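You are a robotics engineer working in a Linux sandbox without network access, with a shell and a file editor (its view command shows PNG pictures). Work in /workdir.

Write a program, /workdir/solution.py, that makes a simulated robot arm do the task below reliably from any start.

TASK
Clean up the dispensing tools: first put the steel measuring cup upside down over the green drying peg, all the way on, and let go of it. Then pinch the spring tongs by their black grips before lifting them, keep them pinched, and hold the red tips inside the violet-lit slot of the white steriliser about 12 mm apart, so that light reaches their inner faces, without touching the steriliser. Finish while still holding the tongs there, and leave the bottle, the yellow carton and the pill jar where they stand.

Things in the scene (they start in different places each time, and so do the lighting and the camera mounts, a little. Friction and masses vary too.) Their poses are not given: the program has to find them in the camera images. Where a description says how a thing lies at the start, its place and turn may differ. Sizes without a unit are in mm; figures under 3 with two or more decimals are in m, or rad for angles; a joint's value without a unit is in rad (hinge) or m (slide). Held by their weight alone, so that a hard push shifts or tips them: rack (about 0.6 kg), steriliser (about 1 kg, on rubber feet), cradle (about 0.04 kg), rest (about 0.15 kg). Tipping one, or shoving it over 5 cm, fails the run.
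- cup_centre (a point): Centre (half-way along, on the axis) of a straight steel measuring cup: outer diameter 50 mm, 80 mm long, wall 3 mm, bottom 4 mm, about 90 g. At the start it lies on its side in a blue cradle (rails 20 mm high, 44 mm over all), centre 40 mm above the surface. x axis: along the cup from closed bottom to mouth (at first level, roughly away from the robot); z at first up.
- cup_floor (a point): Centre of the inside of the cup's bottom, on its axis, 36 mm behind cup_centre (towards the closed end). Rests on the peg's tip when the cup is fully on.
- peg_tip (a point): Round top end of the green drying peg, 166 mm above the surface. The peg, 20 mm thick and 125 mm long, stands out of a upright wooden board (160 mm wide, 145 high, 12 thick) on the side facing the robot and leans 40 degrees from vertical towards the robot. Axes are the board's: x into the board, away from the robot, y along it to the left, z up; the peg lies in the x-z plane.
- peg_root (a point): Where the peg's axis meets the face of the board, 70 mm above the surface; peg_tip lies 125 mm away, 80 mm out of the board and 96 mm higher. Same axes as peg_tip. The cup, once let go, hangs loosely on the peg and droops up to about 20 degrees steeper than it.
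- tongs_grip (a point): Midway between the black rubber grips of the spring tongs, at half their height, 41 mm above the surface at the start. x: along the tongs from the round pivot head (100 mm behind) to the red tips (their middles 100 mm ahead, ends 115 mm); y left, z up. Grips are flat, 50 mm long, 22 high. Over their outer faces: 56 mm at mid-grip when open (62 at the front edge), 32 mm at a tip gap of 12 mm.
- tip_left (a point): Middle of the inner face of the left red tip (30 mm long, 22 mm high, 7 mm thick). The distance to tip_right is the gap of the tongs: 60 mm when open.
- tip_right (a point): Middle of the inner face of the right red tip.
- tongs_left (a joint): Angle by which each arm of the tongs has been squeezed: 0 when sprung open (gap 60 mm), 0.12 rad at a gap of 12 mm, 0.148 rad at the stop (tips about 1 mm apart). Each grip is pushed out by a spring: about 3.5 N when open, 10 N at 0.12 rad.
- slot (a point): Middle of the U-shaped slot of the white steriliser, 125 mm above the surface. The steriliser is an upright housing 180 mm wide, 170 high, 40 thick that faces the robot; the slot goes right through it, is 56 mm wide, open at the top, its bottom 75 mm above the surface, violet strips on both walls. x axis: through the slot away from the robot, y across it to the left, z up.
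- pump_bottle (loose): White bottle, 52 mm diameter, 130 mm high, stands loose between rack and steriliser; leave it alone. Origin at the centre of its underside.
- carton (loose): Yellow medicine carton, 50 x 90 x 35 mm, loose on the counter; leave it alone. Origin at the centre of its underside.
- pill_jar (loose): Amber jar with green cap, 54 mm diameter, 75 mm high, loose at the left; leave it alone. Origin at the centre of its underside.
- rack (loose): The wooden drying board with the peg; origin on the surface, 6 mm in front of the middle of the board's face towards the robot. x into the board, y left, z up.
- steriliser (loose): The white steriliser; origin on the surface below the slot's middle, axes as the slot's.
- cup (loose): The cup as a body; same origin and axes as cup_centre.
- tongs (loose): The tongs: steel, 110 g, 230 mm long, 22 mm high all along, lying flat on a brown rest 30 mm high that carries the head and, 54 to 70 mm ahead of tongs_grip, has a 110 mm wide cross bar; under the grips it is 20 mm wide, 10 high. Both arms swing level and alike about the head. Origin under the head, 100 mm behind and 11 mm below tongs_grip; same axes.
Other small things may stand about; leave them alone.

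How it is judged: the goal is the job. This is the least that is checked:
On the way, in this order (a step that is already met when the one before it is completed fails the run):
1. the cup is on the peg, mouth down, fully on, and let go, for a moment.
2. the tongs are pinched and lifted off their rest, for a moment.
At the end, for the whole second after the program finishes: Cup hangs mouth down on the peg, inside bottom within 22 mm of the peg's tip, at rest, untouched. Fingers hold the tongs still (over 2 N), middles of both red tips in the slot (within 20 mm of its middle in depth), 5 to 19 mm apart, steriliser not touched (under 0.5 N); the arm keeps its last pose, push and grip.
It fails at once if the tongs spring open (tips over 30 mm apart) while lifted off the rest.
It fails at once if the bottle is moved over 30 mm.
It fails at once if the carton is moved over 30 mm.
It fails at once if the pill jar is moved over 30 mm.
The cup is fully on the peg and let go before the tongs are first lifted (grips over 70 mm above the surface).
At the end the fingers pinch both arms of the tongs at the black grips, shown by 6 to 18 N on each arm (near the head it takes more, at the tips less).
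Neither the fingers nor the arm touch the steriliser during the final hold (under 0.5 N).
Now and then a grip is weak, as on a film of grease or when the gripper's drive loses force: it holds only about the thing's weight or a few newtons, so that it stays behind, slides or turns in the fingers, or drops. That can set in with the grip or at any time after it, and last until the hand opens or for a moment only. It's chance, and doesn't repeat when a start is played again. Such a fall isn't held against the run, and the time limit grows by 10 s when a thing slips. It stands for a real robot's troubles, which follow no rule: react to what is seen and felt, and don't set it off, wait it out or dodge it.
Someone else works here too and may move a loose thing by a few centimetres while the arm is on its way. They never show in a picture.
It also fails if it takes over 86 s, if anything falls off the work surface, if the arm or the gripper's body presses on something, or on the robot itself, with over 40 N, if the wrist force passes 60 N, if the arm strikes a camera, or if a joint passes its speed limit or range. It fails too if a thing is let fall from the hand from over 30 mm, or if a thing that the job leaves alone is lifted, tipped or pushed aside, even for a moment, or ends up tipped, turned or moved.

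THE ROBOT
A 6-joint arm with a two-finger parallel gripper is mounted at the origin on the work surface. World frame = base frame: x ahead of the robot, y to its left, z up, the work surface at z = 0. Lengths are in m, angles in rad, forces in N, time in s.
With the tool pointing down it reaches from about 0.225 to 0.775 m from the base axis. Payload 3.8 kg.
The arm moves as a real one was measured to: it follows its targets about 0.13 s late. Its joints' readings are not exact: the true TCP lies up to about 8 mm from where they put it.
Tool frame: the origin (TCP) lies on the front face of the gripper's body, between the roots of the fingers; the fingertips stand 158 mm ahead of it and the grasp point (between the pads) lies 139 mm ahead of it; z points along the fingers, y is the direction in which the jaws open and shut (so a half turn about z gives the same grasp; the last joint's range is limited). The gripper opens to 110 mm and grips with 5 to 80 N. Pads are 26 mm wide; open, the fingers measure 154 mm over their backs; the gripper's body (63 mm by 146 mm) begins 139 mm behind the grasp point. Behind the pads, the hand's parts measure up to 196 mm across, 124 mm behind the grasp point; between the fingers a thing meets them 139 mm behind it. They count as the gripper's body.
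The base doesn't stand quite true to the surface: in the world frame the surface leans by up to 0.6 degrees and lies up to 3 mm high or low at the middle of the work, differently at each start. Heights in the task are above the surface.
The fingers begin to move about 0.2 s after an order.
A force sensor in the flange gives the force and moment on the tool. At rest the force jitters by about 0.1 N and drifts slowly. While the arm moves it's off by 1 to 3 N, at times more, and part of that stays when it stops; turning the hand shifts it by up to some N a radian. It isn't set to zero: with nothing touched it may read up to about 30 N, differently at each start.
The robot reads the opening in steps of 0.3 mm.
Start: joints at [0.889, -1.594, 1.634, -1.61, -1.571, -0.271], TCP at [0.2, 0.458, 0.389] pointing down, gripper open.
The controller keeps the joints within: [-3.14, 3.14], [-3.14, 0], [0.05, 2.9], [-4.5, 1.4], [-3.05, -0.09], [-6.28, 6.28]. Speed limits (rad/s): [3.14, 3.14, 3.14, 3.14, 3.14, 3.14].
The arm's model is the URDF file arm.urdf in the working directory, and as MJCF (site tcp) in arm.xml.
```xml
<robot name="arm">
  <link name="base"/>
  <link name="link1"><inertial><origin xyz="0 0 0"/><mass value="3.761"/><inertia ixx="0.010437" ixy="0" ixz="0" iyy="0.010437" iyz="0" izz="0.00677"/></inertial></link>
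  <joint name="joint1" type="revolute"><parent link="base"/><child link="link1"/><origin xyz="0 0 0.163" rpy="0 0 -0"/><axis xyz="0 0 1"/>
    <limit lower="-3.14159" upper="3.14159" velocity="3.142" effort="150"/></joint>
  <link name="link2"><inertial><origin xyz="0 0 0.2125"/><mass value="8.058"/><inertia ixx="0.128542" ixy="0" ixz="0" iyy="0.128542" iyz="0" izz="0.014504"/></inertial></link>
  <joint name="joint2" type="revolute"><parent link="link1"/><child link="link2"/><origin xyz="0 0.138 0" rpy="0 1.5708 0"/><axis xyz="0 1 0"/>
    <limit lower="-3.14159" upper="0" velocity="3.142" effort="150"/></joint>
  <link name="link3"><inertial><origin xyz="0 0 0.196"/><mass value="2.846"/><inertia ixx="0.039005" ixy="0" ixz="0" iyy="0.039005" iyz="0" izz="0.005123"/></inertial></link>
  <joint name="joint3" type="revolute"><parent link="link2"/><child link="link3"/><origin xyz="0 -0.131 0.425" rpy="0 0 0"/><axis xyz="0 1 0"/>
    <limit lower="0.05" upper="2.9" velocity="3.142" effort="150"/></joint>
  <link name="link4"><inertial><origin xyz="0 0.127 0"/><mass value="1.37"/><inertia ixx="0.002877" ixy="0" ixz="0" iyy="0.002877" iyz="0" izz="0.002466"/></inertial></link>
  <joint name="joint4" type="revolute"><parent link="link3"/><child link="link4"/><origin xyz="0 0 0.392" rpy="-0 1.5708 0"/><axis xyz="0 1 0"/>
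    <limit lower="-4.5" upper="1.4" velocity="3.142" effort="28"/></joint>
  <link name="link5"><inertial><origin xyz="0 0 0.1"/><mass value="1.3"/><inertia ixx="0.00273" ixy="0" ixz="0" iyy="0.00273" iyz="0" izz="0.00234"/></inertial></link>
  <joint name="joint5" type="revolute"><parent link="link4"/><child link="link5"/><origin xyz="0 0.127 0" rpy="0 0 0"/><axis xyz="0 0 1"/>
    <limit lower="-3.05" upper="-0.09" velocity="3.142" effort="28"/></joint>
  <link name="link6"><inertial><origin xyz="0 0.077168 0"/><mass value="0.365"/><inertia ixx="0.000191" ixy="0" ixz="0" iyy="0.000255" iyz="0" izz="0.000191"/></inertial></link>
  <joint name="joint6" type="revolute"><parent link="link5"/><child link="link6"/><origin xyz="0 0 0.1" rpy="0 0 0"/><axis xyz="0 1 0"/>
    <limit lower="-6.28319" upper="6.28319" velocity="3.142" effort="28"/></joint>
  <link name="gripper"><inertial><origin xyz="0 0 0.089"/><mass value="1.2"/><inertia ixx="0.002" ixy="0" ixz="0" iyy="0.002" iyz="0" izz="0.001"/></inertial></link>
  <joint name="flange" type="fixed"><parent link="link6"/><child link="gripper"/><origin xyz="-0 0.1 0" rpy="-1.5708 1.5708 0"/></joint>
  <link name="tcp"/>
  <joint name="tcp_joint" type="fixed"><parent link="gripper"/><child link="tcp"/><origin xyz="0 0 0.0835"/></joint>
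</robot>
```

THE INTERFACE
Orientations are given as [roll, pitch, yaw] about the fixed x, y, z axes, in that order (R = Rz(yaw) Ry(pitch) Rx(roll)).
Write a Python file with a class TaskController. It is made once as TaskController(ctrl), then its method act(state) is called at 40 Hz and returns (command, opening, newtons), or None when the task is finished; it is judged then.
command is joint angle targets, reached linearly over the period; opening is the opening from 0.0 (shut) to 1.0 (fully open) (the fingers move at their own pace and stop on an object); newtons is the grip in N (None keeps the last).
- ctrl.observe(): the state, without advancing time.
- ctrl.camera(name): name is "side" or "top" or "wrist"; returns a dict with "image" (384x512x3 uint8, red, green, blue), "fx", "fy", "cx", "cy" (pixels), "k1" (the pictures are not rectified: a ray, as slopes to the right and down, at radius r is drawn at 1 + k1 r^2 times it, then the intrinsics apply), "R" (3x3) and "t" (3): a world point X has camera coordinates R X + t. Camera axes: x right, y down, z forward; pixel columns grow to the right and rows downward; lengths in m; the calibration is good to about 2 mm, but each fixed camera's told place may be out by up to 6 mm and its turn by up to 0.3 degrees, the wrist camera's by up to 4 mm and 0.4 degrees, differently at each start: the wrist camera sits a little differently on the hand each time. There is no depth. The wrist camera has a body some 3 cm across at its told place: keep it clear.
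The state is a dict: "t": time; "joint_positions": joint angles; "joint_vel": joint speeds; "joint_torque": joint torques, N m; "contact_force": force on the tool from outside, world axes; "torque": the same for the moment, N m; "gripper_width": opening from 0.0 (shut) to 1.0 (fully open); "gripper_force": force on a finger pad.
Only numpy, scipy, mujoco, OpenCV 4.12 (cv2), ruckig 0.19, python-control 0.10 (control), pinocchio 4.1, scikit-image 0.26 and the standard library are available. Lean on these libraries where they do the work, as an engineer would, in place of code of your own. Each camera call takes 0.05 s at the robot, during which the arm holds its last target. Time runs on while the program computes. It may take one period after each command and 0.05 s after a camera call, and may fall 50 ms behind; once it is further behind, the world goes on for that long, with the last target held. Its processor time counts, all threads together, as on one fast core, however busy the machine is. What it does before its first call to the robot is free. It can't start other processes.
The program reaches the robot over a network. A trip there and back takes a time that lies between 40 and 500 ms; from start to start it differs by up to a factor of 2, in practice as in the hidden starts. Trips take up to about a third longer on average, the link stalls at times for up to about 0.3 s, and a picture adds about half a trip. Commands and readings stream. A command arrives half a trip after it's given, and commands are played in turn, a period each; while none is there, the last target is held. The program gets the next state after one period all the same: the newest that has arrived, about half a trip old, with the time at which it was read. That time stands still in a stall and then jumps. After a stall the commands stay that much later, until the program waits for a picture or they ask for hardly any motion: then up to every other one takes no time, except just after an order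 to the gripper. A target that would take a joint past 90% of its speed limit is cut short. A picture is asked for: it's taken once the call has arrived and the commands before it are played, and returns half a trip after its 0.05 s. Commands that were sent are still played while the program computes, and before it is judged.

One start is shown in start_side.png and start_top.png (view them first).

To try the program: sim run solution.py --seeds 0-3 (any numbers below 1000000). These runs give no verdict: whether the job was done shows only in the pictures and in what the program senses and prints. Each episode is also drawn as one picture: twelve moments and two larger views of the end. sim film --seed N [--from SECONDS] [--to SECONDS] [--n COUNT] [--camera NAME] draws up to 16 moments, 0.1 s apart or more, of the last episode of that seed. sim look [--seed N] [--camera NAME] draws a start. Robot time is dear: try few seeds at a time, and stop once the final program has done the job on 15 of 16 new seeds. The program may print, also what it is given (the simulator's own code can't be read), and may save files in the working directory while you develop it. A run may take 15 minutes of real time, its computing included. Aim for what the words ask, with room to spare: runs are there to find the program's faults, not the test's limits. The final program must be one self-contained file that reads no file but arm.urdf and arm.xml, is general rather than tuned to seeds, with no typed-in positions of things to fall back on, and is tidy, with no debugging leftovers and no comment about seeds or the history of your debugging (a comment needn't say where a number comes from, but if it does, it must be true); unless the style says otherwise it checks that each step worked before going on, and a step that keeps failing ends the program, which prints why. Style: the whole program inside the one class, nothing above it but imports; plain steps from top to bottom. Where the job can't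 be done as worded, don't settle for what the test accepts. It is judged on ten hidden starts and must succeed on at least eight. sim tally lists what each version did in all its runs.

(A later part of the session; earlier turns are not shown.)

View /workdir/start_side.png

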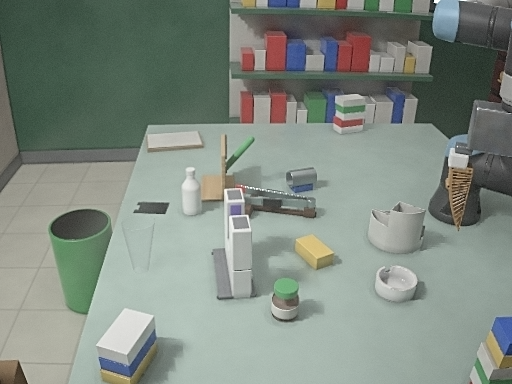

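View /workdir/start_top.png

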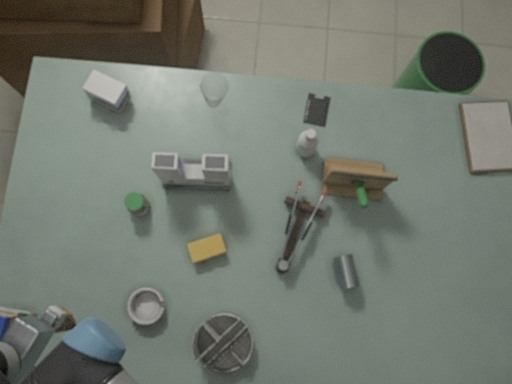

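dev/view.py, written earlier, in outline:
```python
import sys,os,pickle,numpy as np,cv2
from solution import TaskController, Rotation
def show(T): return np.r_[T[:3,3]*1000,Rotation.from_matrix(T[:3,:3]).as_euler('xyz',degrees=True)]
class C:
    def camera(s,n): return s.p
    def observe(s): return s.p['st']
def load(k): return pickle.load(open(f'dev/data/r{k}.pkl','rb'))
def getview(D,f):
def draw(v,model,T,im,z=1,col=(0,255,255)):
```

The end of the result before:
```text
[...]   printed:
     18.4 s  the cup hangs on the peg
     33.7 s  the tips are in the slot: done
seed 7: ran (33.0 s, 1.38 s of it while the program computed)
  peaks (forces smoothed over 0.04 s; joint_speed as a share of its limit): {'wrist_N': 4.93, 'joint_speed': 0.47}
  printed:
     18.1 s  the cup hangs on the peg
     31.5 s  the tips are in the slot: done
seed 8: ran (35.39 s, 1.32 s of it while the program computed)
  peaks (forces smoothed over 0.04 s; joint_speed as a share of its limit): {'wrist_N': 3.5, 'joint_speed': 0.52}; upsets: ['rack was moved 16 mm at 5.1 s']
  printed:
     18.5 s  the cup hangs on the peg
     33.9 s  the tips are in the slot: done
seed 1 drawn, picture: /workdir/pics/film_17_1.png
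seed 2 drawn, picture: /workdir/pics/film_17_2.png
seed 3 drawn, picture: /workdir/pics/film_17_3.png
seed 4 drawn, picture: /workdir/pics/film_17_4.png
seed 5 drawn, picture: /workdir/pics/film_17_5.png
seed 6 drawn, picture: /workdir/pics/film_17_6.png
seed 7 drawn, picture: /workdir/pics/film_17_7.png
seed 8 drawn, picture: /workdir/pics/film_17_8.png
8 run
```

```bash
cd /workdir; for k in 1 2 3 4 5 6 7 8; do echo == $k; python dev/view.py $k; done; cat > dev/ends.py <<'E'
import sys,cv2,numpy as np,glob
ims=[]
for f in sys.argv[1:]:
    im=cv2.imread(f)[675:]; im=np.hstack([im[:330,50:550],im[60:390,700:1150]]); cv2.putText(im,f.split('/')[-1],(5,20),0,.6,(0,255,255),2); ims.append(im)
if len(ims)%2: ims.append(ims[0]*0)
cv2.imwrite('/tmp/b.png',np.vstack([np.hstack(ims[i:i+2]) for i in range(0,len(ims),2)]))
E
python dev/ends.py pics/film_17_*.png
```

View /tmp/b.png

```text
== 1
1 t0.4 w110.0 F0.0 rack [ 659.1 -201.1   -0.1    0.     0.    12.2] q0.92 s0.75 cpu0.35
1 t0.4 w110.0 F0.0 steriliser [619.8 275.4  -0.1   0.   -0.   -1.8] q0.95 s0.59 cpu0.35
1 t0.4 w110.0 F0.0 cup [ 484.5 -202.5   40.     0.    -0.    -8.6] q0.69 s0.68 cpu0.06
1 t0.4 w110.0 F0.0 tongs [521.6 -49.2  41.    0.   -0.    6.4] q0.94 s0.53 cpu0.06
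2 t4.9 w95.0 F0.0 cup [ 489.3 -222.9   40.6   -0.    -0.    -4.3] q0.91 s0.58 cpu0.02
3 t5.8 w95.0 F0.0 cup [ 491.2 -222.4   37.9   -0.    -0.    -4.3] q0.81 s0.66 cpu0.02
4 t9.6 w47.7 F30.0 cup in hand [-2.1 -0.   2.6  0.   0.2  0.1] q0.99 s0.44 cpu0.00
5 t12.2 w47.7 F30.0 cup in hand [-2.1  0.1  2.3 -0.  -1.3  0.2] q0.93 s0.36 cpu0.00
5 t12.2 w47.7 F30.0 rack [ 665.4 -215.1    0.8   -0.     0.    11. ] q0.87 s0.48 cpu0.05
6 t13.5 w47.7 F30.0 cup in hand [-1.2  0.4  1.2 -0.  -1.3  0.3] q0.95 s0.35 cpu0.00
6 t13.5 w47.7 F30.0 rack [ 668.9 -214.5    2.9   -0.     0.    11. ] q0.73 s0.51 cpu0.06
7 t15.8 w47.7 F30.0 cup in hand [-1.9  0.2  1.8 -0.  -0.7  0. ] q0.93 s0.31 cpu0.01
7 t15.8 w47.7 F30.0 rack [ 668.6 -215.4    0.9   -0.     0.    11.1] q0.58 s0.47 cpu0.07
9 t22.6 w95.0 F0.0 tongs [531.3 -64.2  44.4   0.   -0.    7.4] q0.78 s0.51 cpu0.07
10 t23.6 w95.0 F0.0 tongs [531.  -64.1  44.5   0.   -0.    7.4] q0.83 s0.44 cpu0.09
11 t27.6 w31.3 F9.6 tongs in hand [-2.4  0.3 -0.7  0.1  0.3  0.3] q0.78 s0.31 cpu0.02
12 t30.4 w31.3 F9.6 tongs in hand [-2.8  0.2 -0.3 -0.1 -0.   0. ] q0.71 s0.32 cpu0.02
12 t30.4 w31.3 F9.6 steriliser [629.7 266.1   0.3   0.   -0.   -1.2] q0.85 s0.55 cpu0.08
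13 t31.5 w31.3 F9.6 tongs in hand [-2.8  0.3 -0.5 -0.1  0.   0.1] q0.76 s0.32 cpu0.01
13 t31.5 w31.3 F9.6 steriliser [629.4 266.1   0.3   0.   -0.   -1.2] q0.82 s0.54 cpu0.07
14 t33.1 w31.3 F9.6 tongs in hand [-2.6  0.3 -0.5  0.1  0.2  0.1] q0.76 s0.31 cpu0.02
14 t33.1 w31.3 F9.6 steriliser [628.4 265.9   2.2   0.   -0.   -1.3] q0.71 s0.50 cpu0.11
== 2
1 t0.6 w110.0 F0.0 rack [679.7 234.4  -0.    0.    0.   -6.3] q0.96 s0.71 cpu0.43
1 t0.6 w110.0 F0.0 steriliser [ 638.6 -240.    -0.1    0.    -0.    -7.6] q0.86 s0.61 cpu0.47
1 t0.6 w110.0 F0.0 cup [ 506.1 -200.8   40.    -0.    -0.     6.5] q0.80 s0.72 cpu0.08
1 t0.6 w110.0 F0.0 tongs [532.  -13.7  41.    0.   -0.   -2.8] q0.84 s0.38 cpu0.11
2 t5.6 w95.0 F0.0 cup [ 497.9 -206.9   37.6    0.    -0.    -3.2] q0.93 s0.73 cpu0.01
3 t6.5 w95.0 F0.0 cup [ 500.7 -206.    33.5    0.    -0.    -3.4] q0.83 s0.72 cpu0.02
4 t10.3 w46.3 F30.0 cup in hand [-2.3  0.1  2.3  0.  -0.1 -0.1] q0.89 s0.48 cpu0.01
5 t13.9 w46.3 F30.0 cup in hand [-2.3  0.1  1.7 -0.  -1.7  0.1] q0.99 s0.38 cpu0.01
5 t13.9 w46.3 F30.0 rack [677.1 231.5   1.1   0.    0.   -5.5] q0.84 s0.53 cpu0.08
6 t15.1 w46.3 F30.0 cup in hand [-2.3  0.2  1.8 -0.  -2.   0.1] q0.97 s0.38 cpu0.01
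6 t15.1 w46.3 F30.0 rack [679.3 230.5   5.5   0.    0.   -5.5] q0.72 s0.59 cpu0.06
7 t17.4 w46.3 F30.0 cup in hand [-2.4 -0.   2.5 -0.  -1.5  0.2] q1.00 s0.38 cpu0.01
7 t17.4 w46.3 F30.0 rack [695.7 221.7   3.6   0.    0.   -5.3] q0.80 s0.40 cpu0.12
9 t26.9 w95.0 F0.0 tongs [532.6 -20.1  43.5  -0.   -0.   -2.4] q0.81 s0.58 cpu0.06
10 t27.9 w95.0 F0.0 tongs [532.8 -19.9  43.3   0.   -0.   -2.3] q0.88 s0.45 cpu0.12
11 t31.9 w31.3 F9.6 tongs in hand [-2.6 -0.1 -1.   0.1  0.1  0.1] q0.84 s0.28 cpu0.01
12 t34.2 w31.3 F9.5 tongs in hand [-2.9  0.1 -0.3  0.   0.1  0.2] q0.82 s0.32 cpu0.01
12 t34.2 w31.3 F9.5 steriliser [ 633.3 -246.6   -2.2    0.    -0.    -7.4] q0.77 s0.65 cpu0.06
13 t35.3 w31.3 F9.6 tongs in hand [-2.9  0.2 -0.2  0.   0.1  0.1] q0.80 s0.32 cpu0.02
13 t35.3 w31.3 F9.6 steriliser [ 632.9 -246.2   -1.6    0.    -0.    -7.4] q0.76 s0.63 cpu0.09
14 t37.0 w31.3 F9.5 tongs in hand [-2.8  0.1 -1.3  0.   0.2  0. ] q0.75 s0.32 cpu0.02
14 t37.0 w31.3 F9.5 steriliser [ 632.4 -245.6   -0.6    0.    -0.    -7.3] q0.80 s0.56 cpu0.11
== 3
1 t0.5 w110.0 F0.0 rack [ 644.5 -219.    -0.    -0.     0.    -2.7] q0.95 s0.75 cpu0.40
1 t0.5 w110.0 F0.0 steriliser [698.5 148.   -0.1  -0.   -0.   -6.2] q0.80 s0.55 cpu0.36
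1 t0.5 w110.0 F0.0 cup [491.7 154.4  40.   -0.   -0.   -0.5] q0.89 s0.77 cpu0.06
1 t0.5 w110.0 F0.0 tongs [522.  -16.8  41.    0.   -0.  -17.3] q0.85 s0.38 cpu0.14
2 t3.8 w95.0 F0.0 cup [496.  156.8  37.1   0.    0.    0. ] q0.84 s0.74 cpu0.02
3 t4.7 w95.0 F0.0 cup [497.7 156.4  33.    0.   -0.   -1.7] q0.95 s0.80 cpu0.01
4 t8.5 w47.7 F30.0 cup in hand [-2.3  0.6  1.5 -0.   1.2 -0.1] q0.69 s0.47 cpu0.01
5 t11.6 w47.7 F30.0 cup in hand [-3.3  0.5  1.1 -0.  -1.9  0.2] q0.91 s0.41 cpu0.01
5 t11.6 w47.7 F30.0 rack [ 634.6 -198.2    3.1    0.     0.    -2.8] q0.86 s0.55 cpu0.10
6 t12.8 w47.7 F30.0 cup in hand [-3.2  0.7 -0.2 -0.  -0.8  0.1] q0.86 s0.41 cpu0.01
6 t12.8 w47.7 F30.0 rack [ 635.3 -198.2    3.5    0.     0.    -2.9] q0.71 s0.62 cpu0.06
7 t15.2 w47.7 F30.0 cup in hand [-2.8  0.6  0.  -0.  -1.2  0.1] q0.80 s0.36 cpu0.01
7 t15.2 w47.7 F30.0 rack [ 634.6 -198.3    0.4    0.     0.    -2.8] q0.80 s0.48 cpu0.08
9 t21.3 w95.0 F0.0 tongs [528.3 -18.3  43.    0.   -0.  -16.7] q0.87 s0.59 cpu0.07
10 t22.3 w95.0 F0.0 tongs [528.5 -18.5  42.8   0.   -0.  -16.7] q0.92 s0.46 cpu0.08
11 t26.4 w31.3 F9.5 tongs in hand [-2.6 -0.3 -0.8  0.  -0.3  0.1] q0.89 s0.29 cpu0.01
12 t28.6 w31.3 F9.5 tongs in hand [-2.8 -0.2 -0.8  0.1 -0.4  0.1] q0.84 s0.29 cpu0.02
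12 t28.6 w31.3 F9.5 steriliser [700.5 149.2   2.3   0.    0.   -5.4] q0.72 s0.57 cpu0.08
13 t29.7 w31.3 F9.5 tongs in hand [-2.8 -0.3 -1.   0.1 -0.5  0.1] q0.82 s0.29 cpu0.02
13 t29.7 w31.3 F9.5 steriliser [700.6 149.3   2.    0.    0.   -5.4] q0.67 s0.57 cpu0.10
14 t31.3 w31.3 F9.5 tongs in hand [-2.7 -0.3 -0.9  0.1 -0.3  0.1] q0.79 s0.29 cpu0.02
14 t31.3 w31.3 F9.5 steriliser [700.5 149.3   2.7   0.    0.   -5.5] q0.69 s0.48 cpu0.10
== 4
1 t0.4 w110.0 F0.0 rack [650.4 194.3  -0.   -0.    0.  -10.4] q0.90 s0.69 cpu0.40
1 t0.4 w110.0 F0.0 steriliser [ 631.8 -265.8   -0.1   -0.    -0.    -6. ] q0.91 s0.62 cpu0.37
1 t0.4 w110.0 F0.0 cup [ 476.6 -157.2   40.    -0.    -0.    -9.5] q0.98 s0.81 cpu0.07
1 t0.4 w110.0 F0.0 tongs [558.2 -18.1  41.    0.   -0.    9.9] q0.95 s0.52 cpu0.04
2 t4.8 w95.0 F0.0 cup [ 485.1 -162.9   38.4   -0.     0.    -8. ] q0.90 s0.80 cpu0.02
3 t5.7 w95.0 F0.0 cup [ 487.  -162.4   34.8   -0.    -0.    -7.9] q0.98 s0.83 cpu0.02
4 t9.4 w47.7 F30.0 cup in hand [-1.7  1.7  1.8  0.   0.2  0.2] q0.93 s0.58 cpu0.01
5 t12.6 w47.7 F30.0 cup in hand [-2.6  1.4  2.7 -0.  -1.   0.3] q0.94 s0.39 cpu0.01
5 t12.6 w47.7 F30.0 rack [659.1 197.2  -1.6   0.    0.   -8.9] q0.91 s0.44 cpu0.05
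6 t14.0 w47.7 F30.0 cup in hand [-3.4  1.3  4.6 -0.  -0.3  0. ] q0.97 s0.35 cpu0.00
6 t14.0 w47.7 F30.0 rack [661.8 195.    4.9   0.    0.   -9. ] q0.72 s0.54 cpu0.07
7 t16.1 w47.7 F30.0 cup in hand [-1.4  1.6  1.6 -0.  -0.5  0.3] q1.00 s0.31 cpu0.01
7 t16.1 w47.7 F30.0 rack [661.  194.2   2.1   0.    0.   -8.9] q0.59 s0.45 cpu0.07
9 t22.6 w95.0 F0.0 tongs [567.9 -22.3  44.3  -0.   -0.   11.4] q0.83 s0.45 cpu0.06
10 t23.6 w95.0 F0.0 tongs [567.6 -22.1  45.2  -0.   -0.   11.3] q0.89 s0.49 cpu0.07
11 t27.5 w31.3 F9.6 tongs in hand [-2.6  0.9 -0.3 -0.1 -0.1 -0.1] q0.77 s0.35 cpu0.01
12 t29.8 w31.3 F9.6 tongs in hand [-2.8  0.9 -0.2 -0.1 -0.1 -0.1] q0.76 s0.32 cpu0.01
12 t29.8 w31.3 F9.6 steriliser [ 639.4 -269.1    1.1   -0.    -0.    -5. ] q0.87 s0.55 cpu0.05
13 t30.8 w31.3 F9.6 tongs in hand [-2.8  0.9 -0.3 -0.1 -0.1 -0.1] q0.75 s0.32 cpu0.01
13 t30.8 w31.3 F9.6 steriliser [ 639.1 -268.7    1.6   -0.    -0.    -5. ] q0.81 s0.61 cpu0.06
14 t32.4 w31.3 F9.6 tongs in hand [-2.7  0.9 -0.3  0.   0.1 -0. ] q0.73 s0.31 cpu0.01
14 t32.4 w31.3 F9.6 steriliser [ 638.6 -268.4    3.2   -0.    -0.    -4.8] q0.70 s0.53 cpu0.13
== 5
1 t0.8 w110.0 F0.0 rack [ 639.8 -161.8   -0.     0.     0.     1.6] q0.96 s0.75 cpu0.55
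1 t0.8 w110.0 F0.0 steriliser [675.1 221.6  -0.1   0.   -0.   -8.2] q0.93 s0.71 cpu0.57
1 t0.8 w110.0 F0.0 cup [455.  163.6  40.   -0.    0.   -5.3] q0.98 s0.75 cpu0.10
1 t0.8 w110.0 F0.0 tongs [534.   -0.3  41.    0.   -0.    6.2] q0.92 s0.44 cpu0.13
2 t4.2 w95.0 F0.0 cup [462.  161.6  40.5  -0.    0.    0.7] q0.96 s0.79 cpu0.02
3 t5.2 w95.0 F0.0 cup [464.1 161.9  35.7  -0.   -0.    0. ] q0.88 s0.80 cpu0.02
4 t9.1 w47.7 F30.0 cup in hand [-1.7 -0.1  1.  -0.  -0.5  0.1] q0.90 s0.48 cpu0.01
5 t12.1 w47.7 F30.0 cup in hand [-2.   0.8 -2.3 -0.  -0.4  0.1] q0.98 s0.38 cpu0.01
5 t12.1 w47.7 F30.0 rack [ 645.4 -167.6   -1.2    0.     0.     1.1] q0.87 s0.46 cpu0.10
6 t13.6 w47.7 F30.0 cup in hand [-1.6  0.4 -1.5 -0.  -0.2  0.1] q1.00 s0.37 cpu0.00
6 t13.6 w47.7 F30.0 rack [ 647.3 -167.4    0.8    0.     0.     1.2] q0.78 s0.58 cpu0.07
7 t15.8 w47.7 F30.0 cup in hand [-2.   0.5 -1.8  0.   0.2  0.2] q0.96 s0.37 cpu0.01
7 t15.8 w47.7 F30.0 rack [ 646.9 -167.5   -1.8    0.     0.     1.3] q0.77 s0.48 cpu0.07
9 t22.0 w95.0 F0.0 tongs [542.8  -5.8  43.2   0.   -0.    6.7] q0.82 s0.46 cpu0.06
10 t22.9 w95.0 F0.0 tongs [542.6  -5.7  43.    0.   -0.    6.7] q0.86 s0.46 cpu0.08
11 t27.0 w31.3 F9.6 tongs in hand [-2.8 -0.2 -0.2  0.1  0.1  0.2] q0.84 s0.31 cpu0.02
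12 t29.6 w31.3 F9.6 tongs in hand [-2.9 -0.2 -0.5  0.1 -0.1  0.2] q0.83 s0.30 cpu0.02
12 t29.6 w31.3 F9.6 steriliser [679.9 219.8   2.4   0.   -0.   -7.9] q0.70 s0.63 cpu0.06
13 t30.6 w31.3 F9.6 tongs in hand [-2.9 -0.2 -0.7  0.  -0.2  0.1] q0.85 s0.31 cpu0.02
13 t30.6 w31.3 F9.6 steriliser [679.7 219.7   2.6   0.   -0.   -7.8] q0.72 s0.66 cpu0.10
14 t32.3 w31.3 F9.6 tongs in hand [-2.9 -0.2 -0.8  0.1 -0.1  0.1] q0.85 s0.29 cpu0.01
14 t32.3 w31.3 F9.6 steriliser [678.9 220.1   3.4   0.   -0.   -8. ] q0.79 s0.64 cpu0.08
== 6
1 t0.4 w110.0 F0.0 rack [679.1 167.7   0.   -0.    0.   -5.9] q0.92 s0.65 cpu0.58
1 t0.4 w110.0 F0.0 steriliser [ 649.7 -174.2   -0.1   -0.    -0.    -2.8] q0.98 s0.55 cpu0.57
1 t0.4 w110.0 F0.0 cup [ 525.9 -106.1   40.    -0.    -0.   -15. ] q1.00 s0.78 cpu0.11
1 t0.4 w110.0 F0.0 tongs [526.3  36.1  41.    0.   -0.    6.4] q0.86 s0.42 cpu0.07
2 t4.8 w95.0 F0.0 cup [ 531.6 -108.6   36.8    0.    -0.   -15.3] q0.82 s0.85 cpu0.02
3 t5.7 w95.0 F0.0 cup [ 530.2 -108.    38.    -0.    -0.   -14.9] q0.89 s0.84 cpu0.02
4 t9.4 w47.7 F30.0 cup in hand [-3.6  0.2  5.9  0.  -1.4  0. ] q0.95 s0.42 cpu0.00
5 t12.4 w47.7 F30.0 cup in hand [-3.5  0.9  4.7 -0.  -0.7  0. ] q0.78 s0.26 cpu0.01
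5 t12.4 w47.7 F30.0 rack [685.5 168.4   1.1  -0.    0.   -5.3] q0.89 s0.47 cpu0.06
6 t13.7 w47.7 F30.0 cup in hand [-2.9  0.2  5.9  0.   0.1  0.2] q0.91 s0.29 cpu0.00
6 t13.7 w47.7 F30.0 rack [688.6 166.9   7.1   0.    0.   -5.3] q0.71 s0.55 cpu0.07
7 t15.9 w47.7 F30.0 cup in hand [-3.4  0.1  6.  -0.  -1.3  0.1] q0.89 s0.25 cpu0.00
7 t15.9 w47.7 F30.0 rack [686.5 167.6   1.5   0.    0.   -5.4] q0.58 s0.47 cpu0.08
9 t24.0 w95.0 F0.0 tongs [533.3  34.6  46.2   0.   -0.    6.6] q0.81 s0.58 cpu0.06
10 t24.9 w95.0 F0.0 tongs [533.3  34.6  48.1  -0.   -0.    6.7] q0.89 s0.49 cpu0.10
11 t28.9 w31.3 F9.6 tongs in hand [-2.6  0.4 -0.9  0.   0.  -0. ] q0.79 s0.36 cpu0.01
12 t31.2 w31.3 F9.6 tongs in hand [-2.8  0.4 -0.6 -0.1 -0.1  0. ] q0.82 s0.36 cpu0.02
12 t31.2 w31.3 F9.6 steriliser [ 651.6 -176.     3.    -0.    -0.    -2.5] q0.92 s0.58 cpu0.05
13 t32.1 w31.3 F9.6 tongs in hand [-2.8  0.4 -0.6 -0.  -0.1  0. ] q0.80 s0.37 cpu0.02
13 t32.1 w31.3 F9.6 steriliser [ 651.3 -175.9    3.7   -0.    -0.    -2.5] q0.90 s0.61 cpu0.06
14 t33.7 w31.3 F9.6 tongs in hand [-2.7  0.4 -0.8 -0.   0.   0.1] q0.78 s0.36 cpu0.02
14 t33.7 w31.3 F9.6 steriliser [ 650.9 -175.6    4.7   -0.    -0.    -2.4] q0.71 s0.57 cpu0.08
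== 7
1 t0.4 w110.0 F0.0 rack [ 645.7 -184.8   -0.     0.     0.    -8.5] q0.92 s0.73 cpu0.58
1 t0.4 w110.0 F0.0 steriliser [672.3 224.8  -0.1   0.   -0.    6.7] q0.83 s0.57 cpu0.49
1 t0.4 w110.0 F0.0 cup [294.9 308.3  40.   -0.    0.   28.8] q0.67 s0.53 cpu0.10
1 t0.4 w110.0 F0.0 tongs [541.2  -6.8  41.    0.   -0.   -5.5] q0.84 s0.50 cpu0.18
2 t3.3 w95.0 F0.0 cup [301.5 309.5  39.   -0.   -0.   24.2] q0.47 s0.50 cpu0.01
3 t4.1 w95.0 F0.0 cup [299.8 308.6  37.6   0.   -0.   22.3] q0.42 s0.48 cpu0.02
4 t7.9 w6.5 F30.1 cup in hand [-0.5  0.8 -0.9  0.  -0.   0. ] q0.11 s0.03 cpu0.01
5 t12.2 w6.5 F30.1 cup in hand [-1.4  0.6 -0.2  0.  -0.  -0. ] q0.18 s0.03 cpu0.00
5 t12.2 w6.5 F30.1 rack [ 647.9 -186.9   -1.     0.     0.    -8.4] q0.95 s0.50 cpu0.06
6 t13.4 w6.5 F30.1 cup in hand [-3.   0.7 -0.3 -0.  -0.2  0. ] q0.23 s0.03 cpu0.01
6 t13.4 w6.5 F30.1 rack [ 650.2 -188.     4.1    0.     0.    -8.6] q0.73 s0.57 cpu0.10
7 t15.6 w6.5 F31.8 cup in hand [-0.3  2.  -0.7  0.   0.1  0.2] q0.27 s0.02 cpu0.00
7 t15.6 w6.5 F31.8 rack [ 693.2 -197.9    3.3    0.     0.    -1.4] q0.82 s0.30 cpu0.08
9 t21.9 w95.0 F0.0 tongs [548.3  -9.8  45.1   0.   -0.   -4.7] q0.79 s0.56 cpu0.06
10 t22.8 w95.0 F0.0 tongs [548.7  -9.7  45.1   0.   -0.   -4.8] q0.84 s0.46 cpu0.07
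11 t26.8 w31.3 F9.6 tongs in hand [-2.6  0.1 -0.7  0.  -0.6 -0.1] q0.82 s0.33 cpu0.02
12 t29.0 w31.3 F9.6 tongs in hand [-2.8  0.1 -0.3  0.1 -0.5 -0. ] q0.75 s0.33 cpu0.02
12 t29.0 w31.3 F9.6 steriliser [677.4 224.    4.3   0.   -0.    6.1] q0.69 s0.56 cpu0.09
13 t30.0 w31.3 F9.6 tongs in hand [-2.9  0.1 -0.3  0.1 -0.4 -0. ] q0.73 s0.33 cpu0.02
13 t30.0 w31.3 F9.6 steriliser [677.1 224.1   5.    0.   -0.    6.1] q0.70 s0.61 cpu0.06
14 t31.5 w31.3 F9.6 tongs in hand [-2.9  0.2 -0.5  0.1 -0.4  0. ] q0.73 s0.33 cpu0.02
14 t31.5 w31.3 F9.6 steriliser [676.8 224.6   5.7   0.   -0.    6.1] q0.67 s0.60 cpu0.14
== 8
1 t0.6 w110.0 F0.0 rack [641.2 203.2   0.   -0.    0.    6.6] q0.93 s0.69 cpu0.38
1 t0.6 w110.0 F0.0 steriliser [ 639.4 -237.2   -0.2   -0.    -0.    -2.4] q0.92 s0.58 cpu0.37
1 t0.6 w110.0 F0.0 cup [520.9 108.6  40.   -0.   -0.  -18.2] q0.92 s0.77 cpu0.06
1 t0.6 w110.0 F0.0 tongs [521.4 -16.1  41.    0.   -0.    8.5] q0.90 s0.47 cpu0.10
2 t4.5 w95.0 F0.0 cup [524.2 110.3  39.7   0.    0.  -18.2] q0.89 s0.76 cpu0.02
3 t5.4 w95.0 F0.0 cup [526.3 109.8  36.6  -0.   -0.  -18.5] q0.87 s0.75 cpu0.02
4 t9.2 w47.7 F30.0 cup in hand [-3.4  0.2  2.9 -0.  -0.1  0.1] q0.93 s0.48 cpu0.01
5 t12.1 w47.7 F30.0 cup in hand [-2.9  0.3  3.6 -0.  -0.4  0.1] q0.95 s0.18 cpu0.00
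5 t12.1 w47.7 F30.0 rack [654.2 219.1  -0.8  -0.    0.    7.1] q0.94 s0.42 cpu0.05
6 t13.6 w47.7 F30.0 cup in hand [-3.  -0.2  4.8 -0.  -0.7  0.1] q0.98 s0.16 cpu0.00
6 t13.6 w47.7 F30.0 rack [656.  218.    3.5  -0.    0.    6.7] q0.73 s0.60 cpu0.06
7 t15.9 w47.7 F30.0 cup in hand [-3.4  0.1  2.7 -0.  -0.3 -0. ] q1.00 s0.29 cpu0.00
7 t15.9 w47.7 F30.0 rack [655.9 217.3   1.1   0.    0.    7. ] q0.74 s0.48 cpu0.07
9 t23.5 w95.0 F0.0 tongs [526.9 -18.7  43.6  -0.   -0.    9.5] q0.87 s0.52 cpu0.06
10 t24.5 w95.0 F0.0 tongs [526.5 -18.3  44.8   0.   -0.    9.6] q0.89 s0.49 cpu0.07
11 t28.8 w31.3 F9.6 tongs in hand [-2.9 -0.1 -0.2 -0.1 -0.2  0.3] q0.80 s0.32 cpu0.02
12 t31.1 w31.3 F9.6 tongs in hand [-3.   0.  -0.2 -0.1 -0.3  0.2] q0.87 s0.33 cpu0.02
12 t31.1 w31.3 F9.6 steriliser [ 640.3 -239.1    0.9   -0.    -0.    -1.9] q0.84 s0.58 cpu0.06
13 t32.2 w31.3 F9.6 tongs in hand [-3.   0.   0.2 -0.1 -0.3  0.2] q0.84 s0.33 cpu0.01
13 t32.2 w31.3 F9.6 steriliser [ 640.  -238.8    1.5   -0.    -0.    -1.8] q0.74 s0.59 cpu0.07
14 t33.9 w31.3 F9.6 tongs in hand [-2.8  0.1 -0.7  0.  -0.   0.4] q0.81 s0.30 cpu0.02
14 t33.9 w31.3 F9.6 steriliser [ 639.4 -238.     2.5   -0.    -0.    -1.7] q0.72 s0.57 cpu0.08
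```

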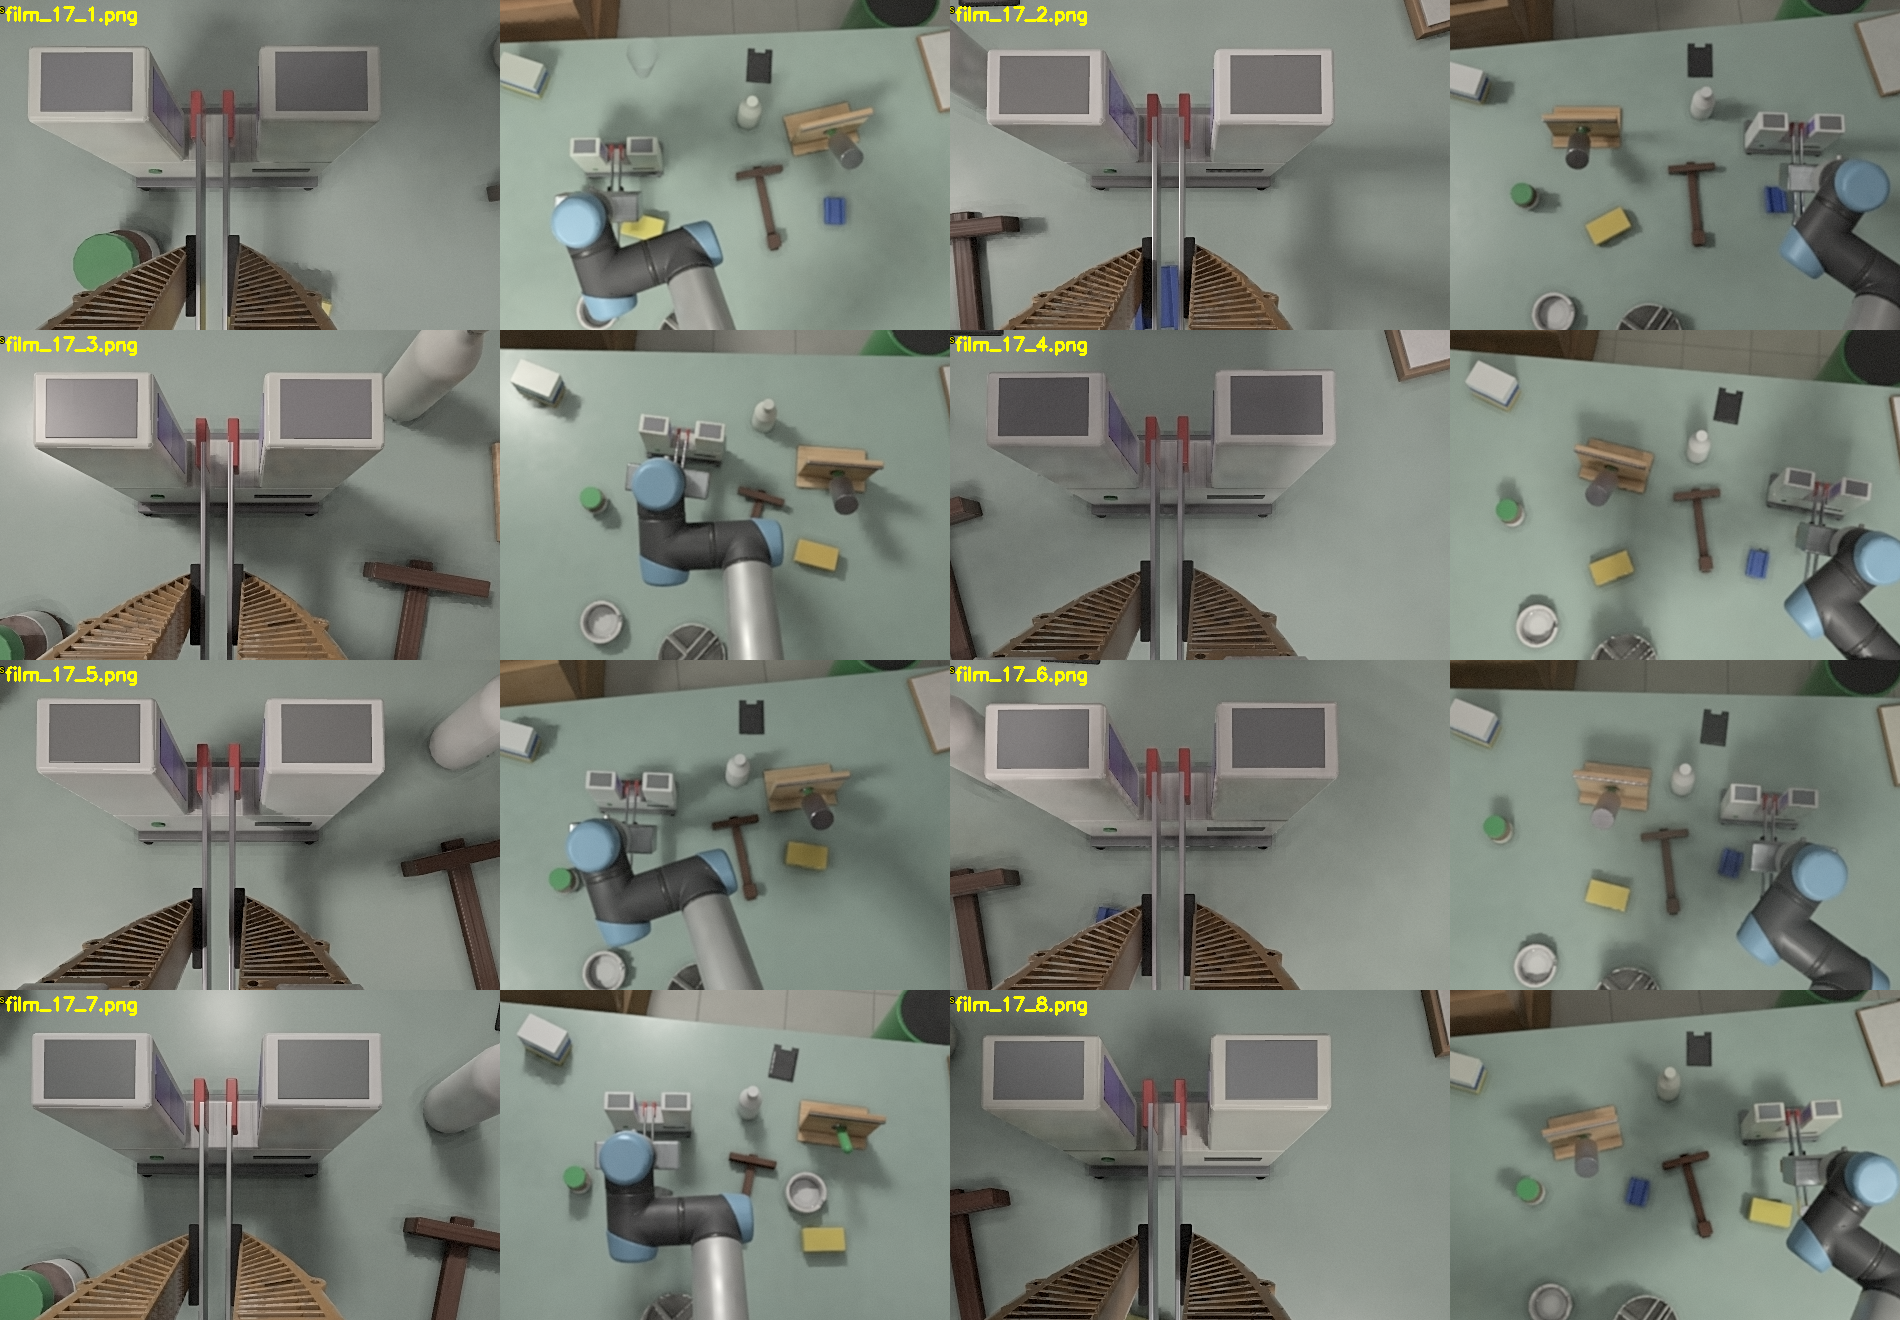

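```bash
cd /workdir; python - <<'E'
import sys; sys.path.insert(0,'dev')
from view import *
ims=[]
for k in (7,0,1):
    D=load(k); v=getview(D,D['fits'][0])
    g=lambda a:cv2.cvtColor(np.uint8(np.clip(a,0,1)*255),cv2.COLOR_GRAY2BGR)
    ims+=[cv2.resize(a[100:370,90:450],None,fx=2,fy=2) for a in (v['image'][...,::-1],g(v['mask']['steel']))]
D=load(2); ims+=[cv2.resize(D['pics'][i]['image'][...,::-1],(720,540)) for i in (7,8)]
cv2.imwrite('/tmp/a.png',tile(ims,2))
E
```

View /tmp/a.png

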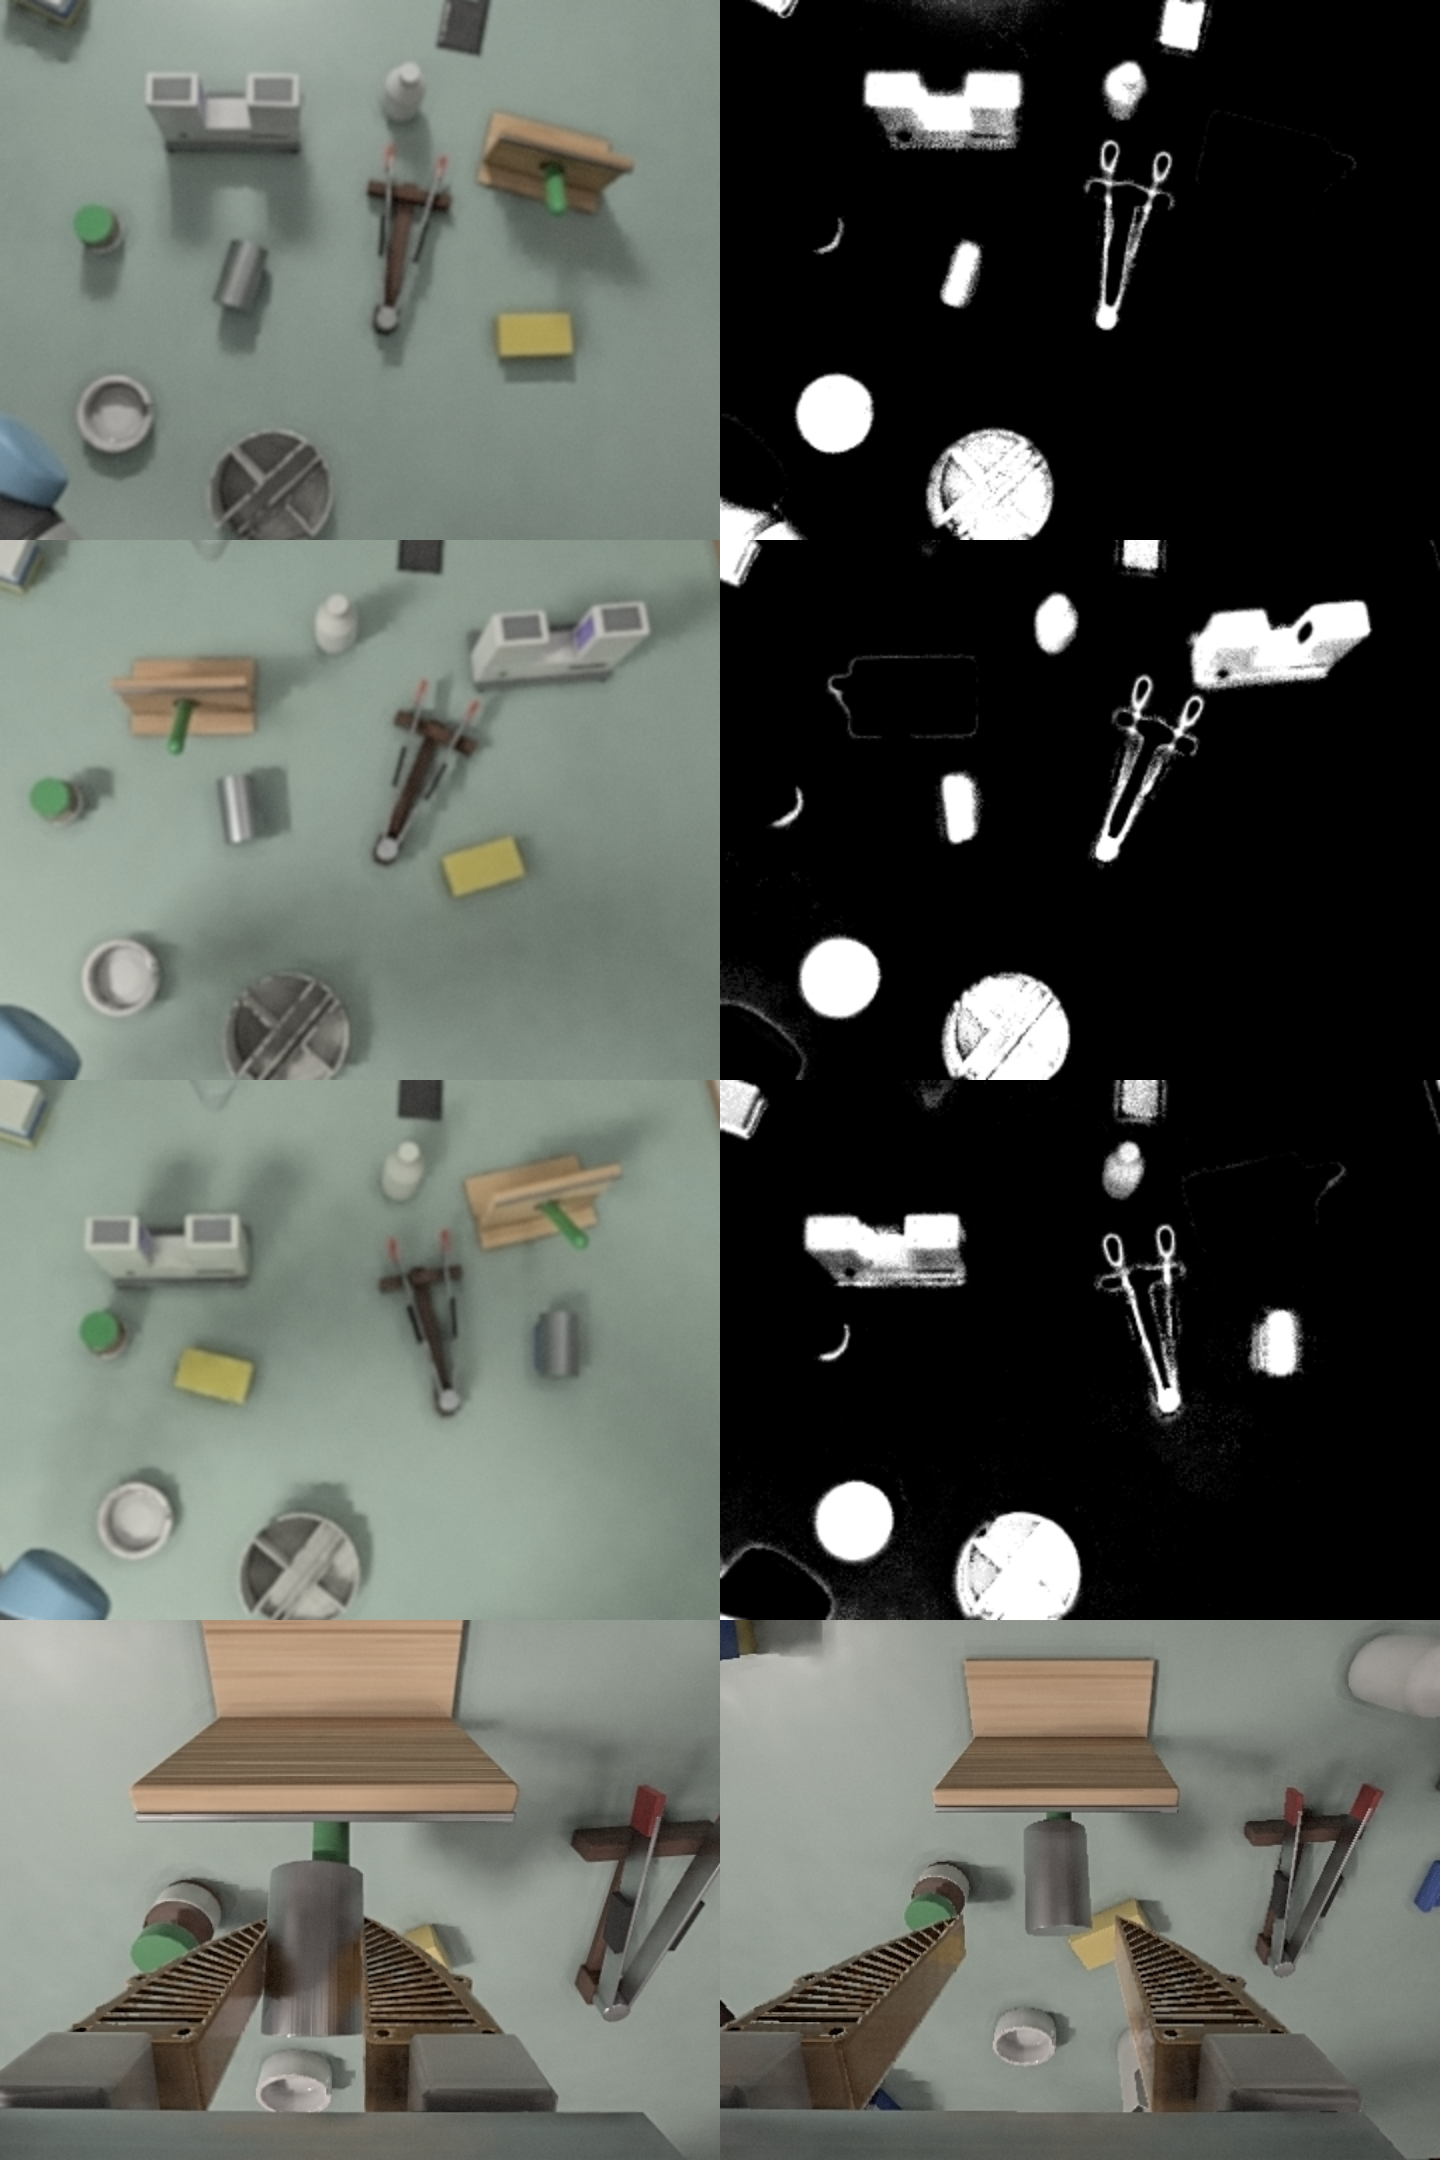

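```bash
cd /workdir; cat > dev/t5.py <<'E'
from view import *
for k in range(9):
    D=load(k); v=getview(D,D['fits'][0]); m=s.cup_model()
    G=[s.pose(x,y,.04,yaw=a) for x in np.arange(.36,.9,.12) for y in np.arange(-.3,.31,.12) for a in np.arange(-.45,.46,.15)]
    M=sorted((s.match(v,m,T,.065) for T in G),key=lambda m:-m[0]); keep=[]
    for sc,T in M:
        if all(np.linalg.norm(T[:3,3]-U[:3,3])>.04 for _,U in keep): keep.append((sc,T))
    print(k,*['%s s%.2f q%.2f |'%(show(T)[[0,1,5]].round(),sc,s.fit(v,m,T,(0.01, 0.01, 0.001, 1e-4, 1e-4, 0.1),(3,2,2))[1]) for sc,T in keep[:4]])
E
python dev/t5.py
```

```text
0 [500. 180.  -0.] s0.67 q0.61 | [742.  52.  -9.] s0.61 q0.52 | [846. -66.  -0.] s0.58 q0.72 | [306. 341. -26.] s0.51 q0.34 |
1 [ 489. -206.  -17.] s0.68 q0.64 | [298. 315.  26.] s0.51 q0.51 | [838. -49.  -0.] s0.46 q0.80 | [722. -23. -17.] s0.43 q0.43 |
2 [ 507. -197.   -0.] s0.73 q0.82 | [740. -54. -26.] s0.67 q0.58 | [305. 306.  26.] s0.51 q0.39 | [ 664. -343.   26.] s0.48 q0.41 |
3 [491. 155.  -0.] s0.77 q0.87 | [301. 302.  26.] s0.53 q0.40 | [789. -41. -17.] s0.42 q0.56 | [704. 156.  26.] s0.42 q0.56 |
4 [ 478. -160.   -9.] s0.81 q0.90 | [734.  -3. -17.] s0.67 q0.51 | [298. 308.  26.] s0.52 q0.45 | [ 657. -368.   26.] s0.45 q0.44 |
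5 [456. 165.  -0.] s0.77 q0.87 | [722. -18. -17.] s0.67 q0.59 | [679. 157.  -0.] s0.55 q0.70 | [701. 304.  26.] s0.48 q0.59 |
6 [ 527. -108.  -17.] s0.78 q1.00 | [719.   5. -17.] s0.66 q0.54 | [297. 304.  26.] s0.51 q0.46 | [ 662. -114.  -17.] s0.50 q0.42 |
7 [840. -63.  -9.] s0.67 q0.78 | [477. 187. -26.] s0.54 q0.56 | [294. 303.  17.] s0.54 q0.57 | [748.   5. -26.] s0.50 q0.51 |
8 [520. 107. -17.] s0.77 q0.92 | [300. 304.  26.] s0.53 q0.42 | [765.  12.  -9.] s0.52 q0.48 | [ 651. -218.   -9.] s0.43 q0.42 |
```

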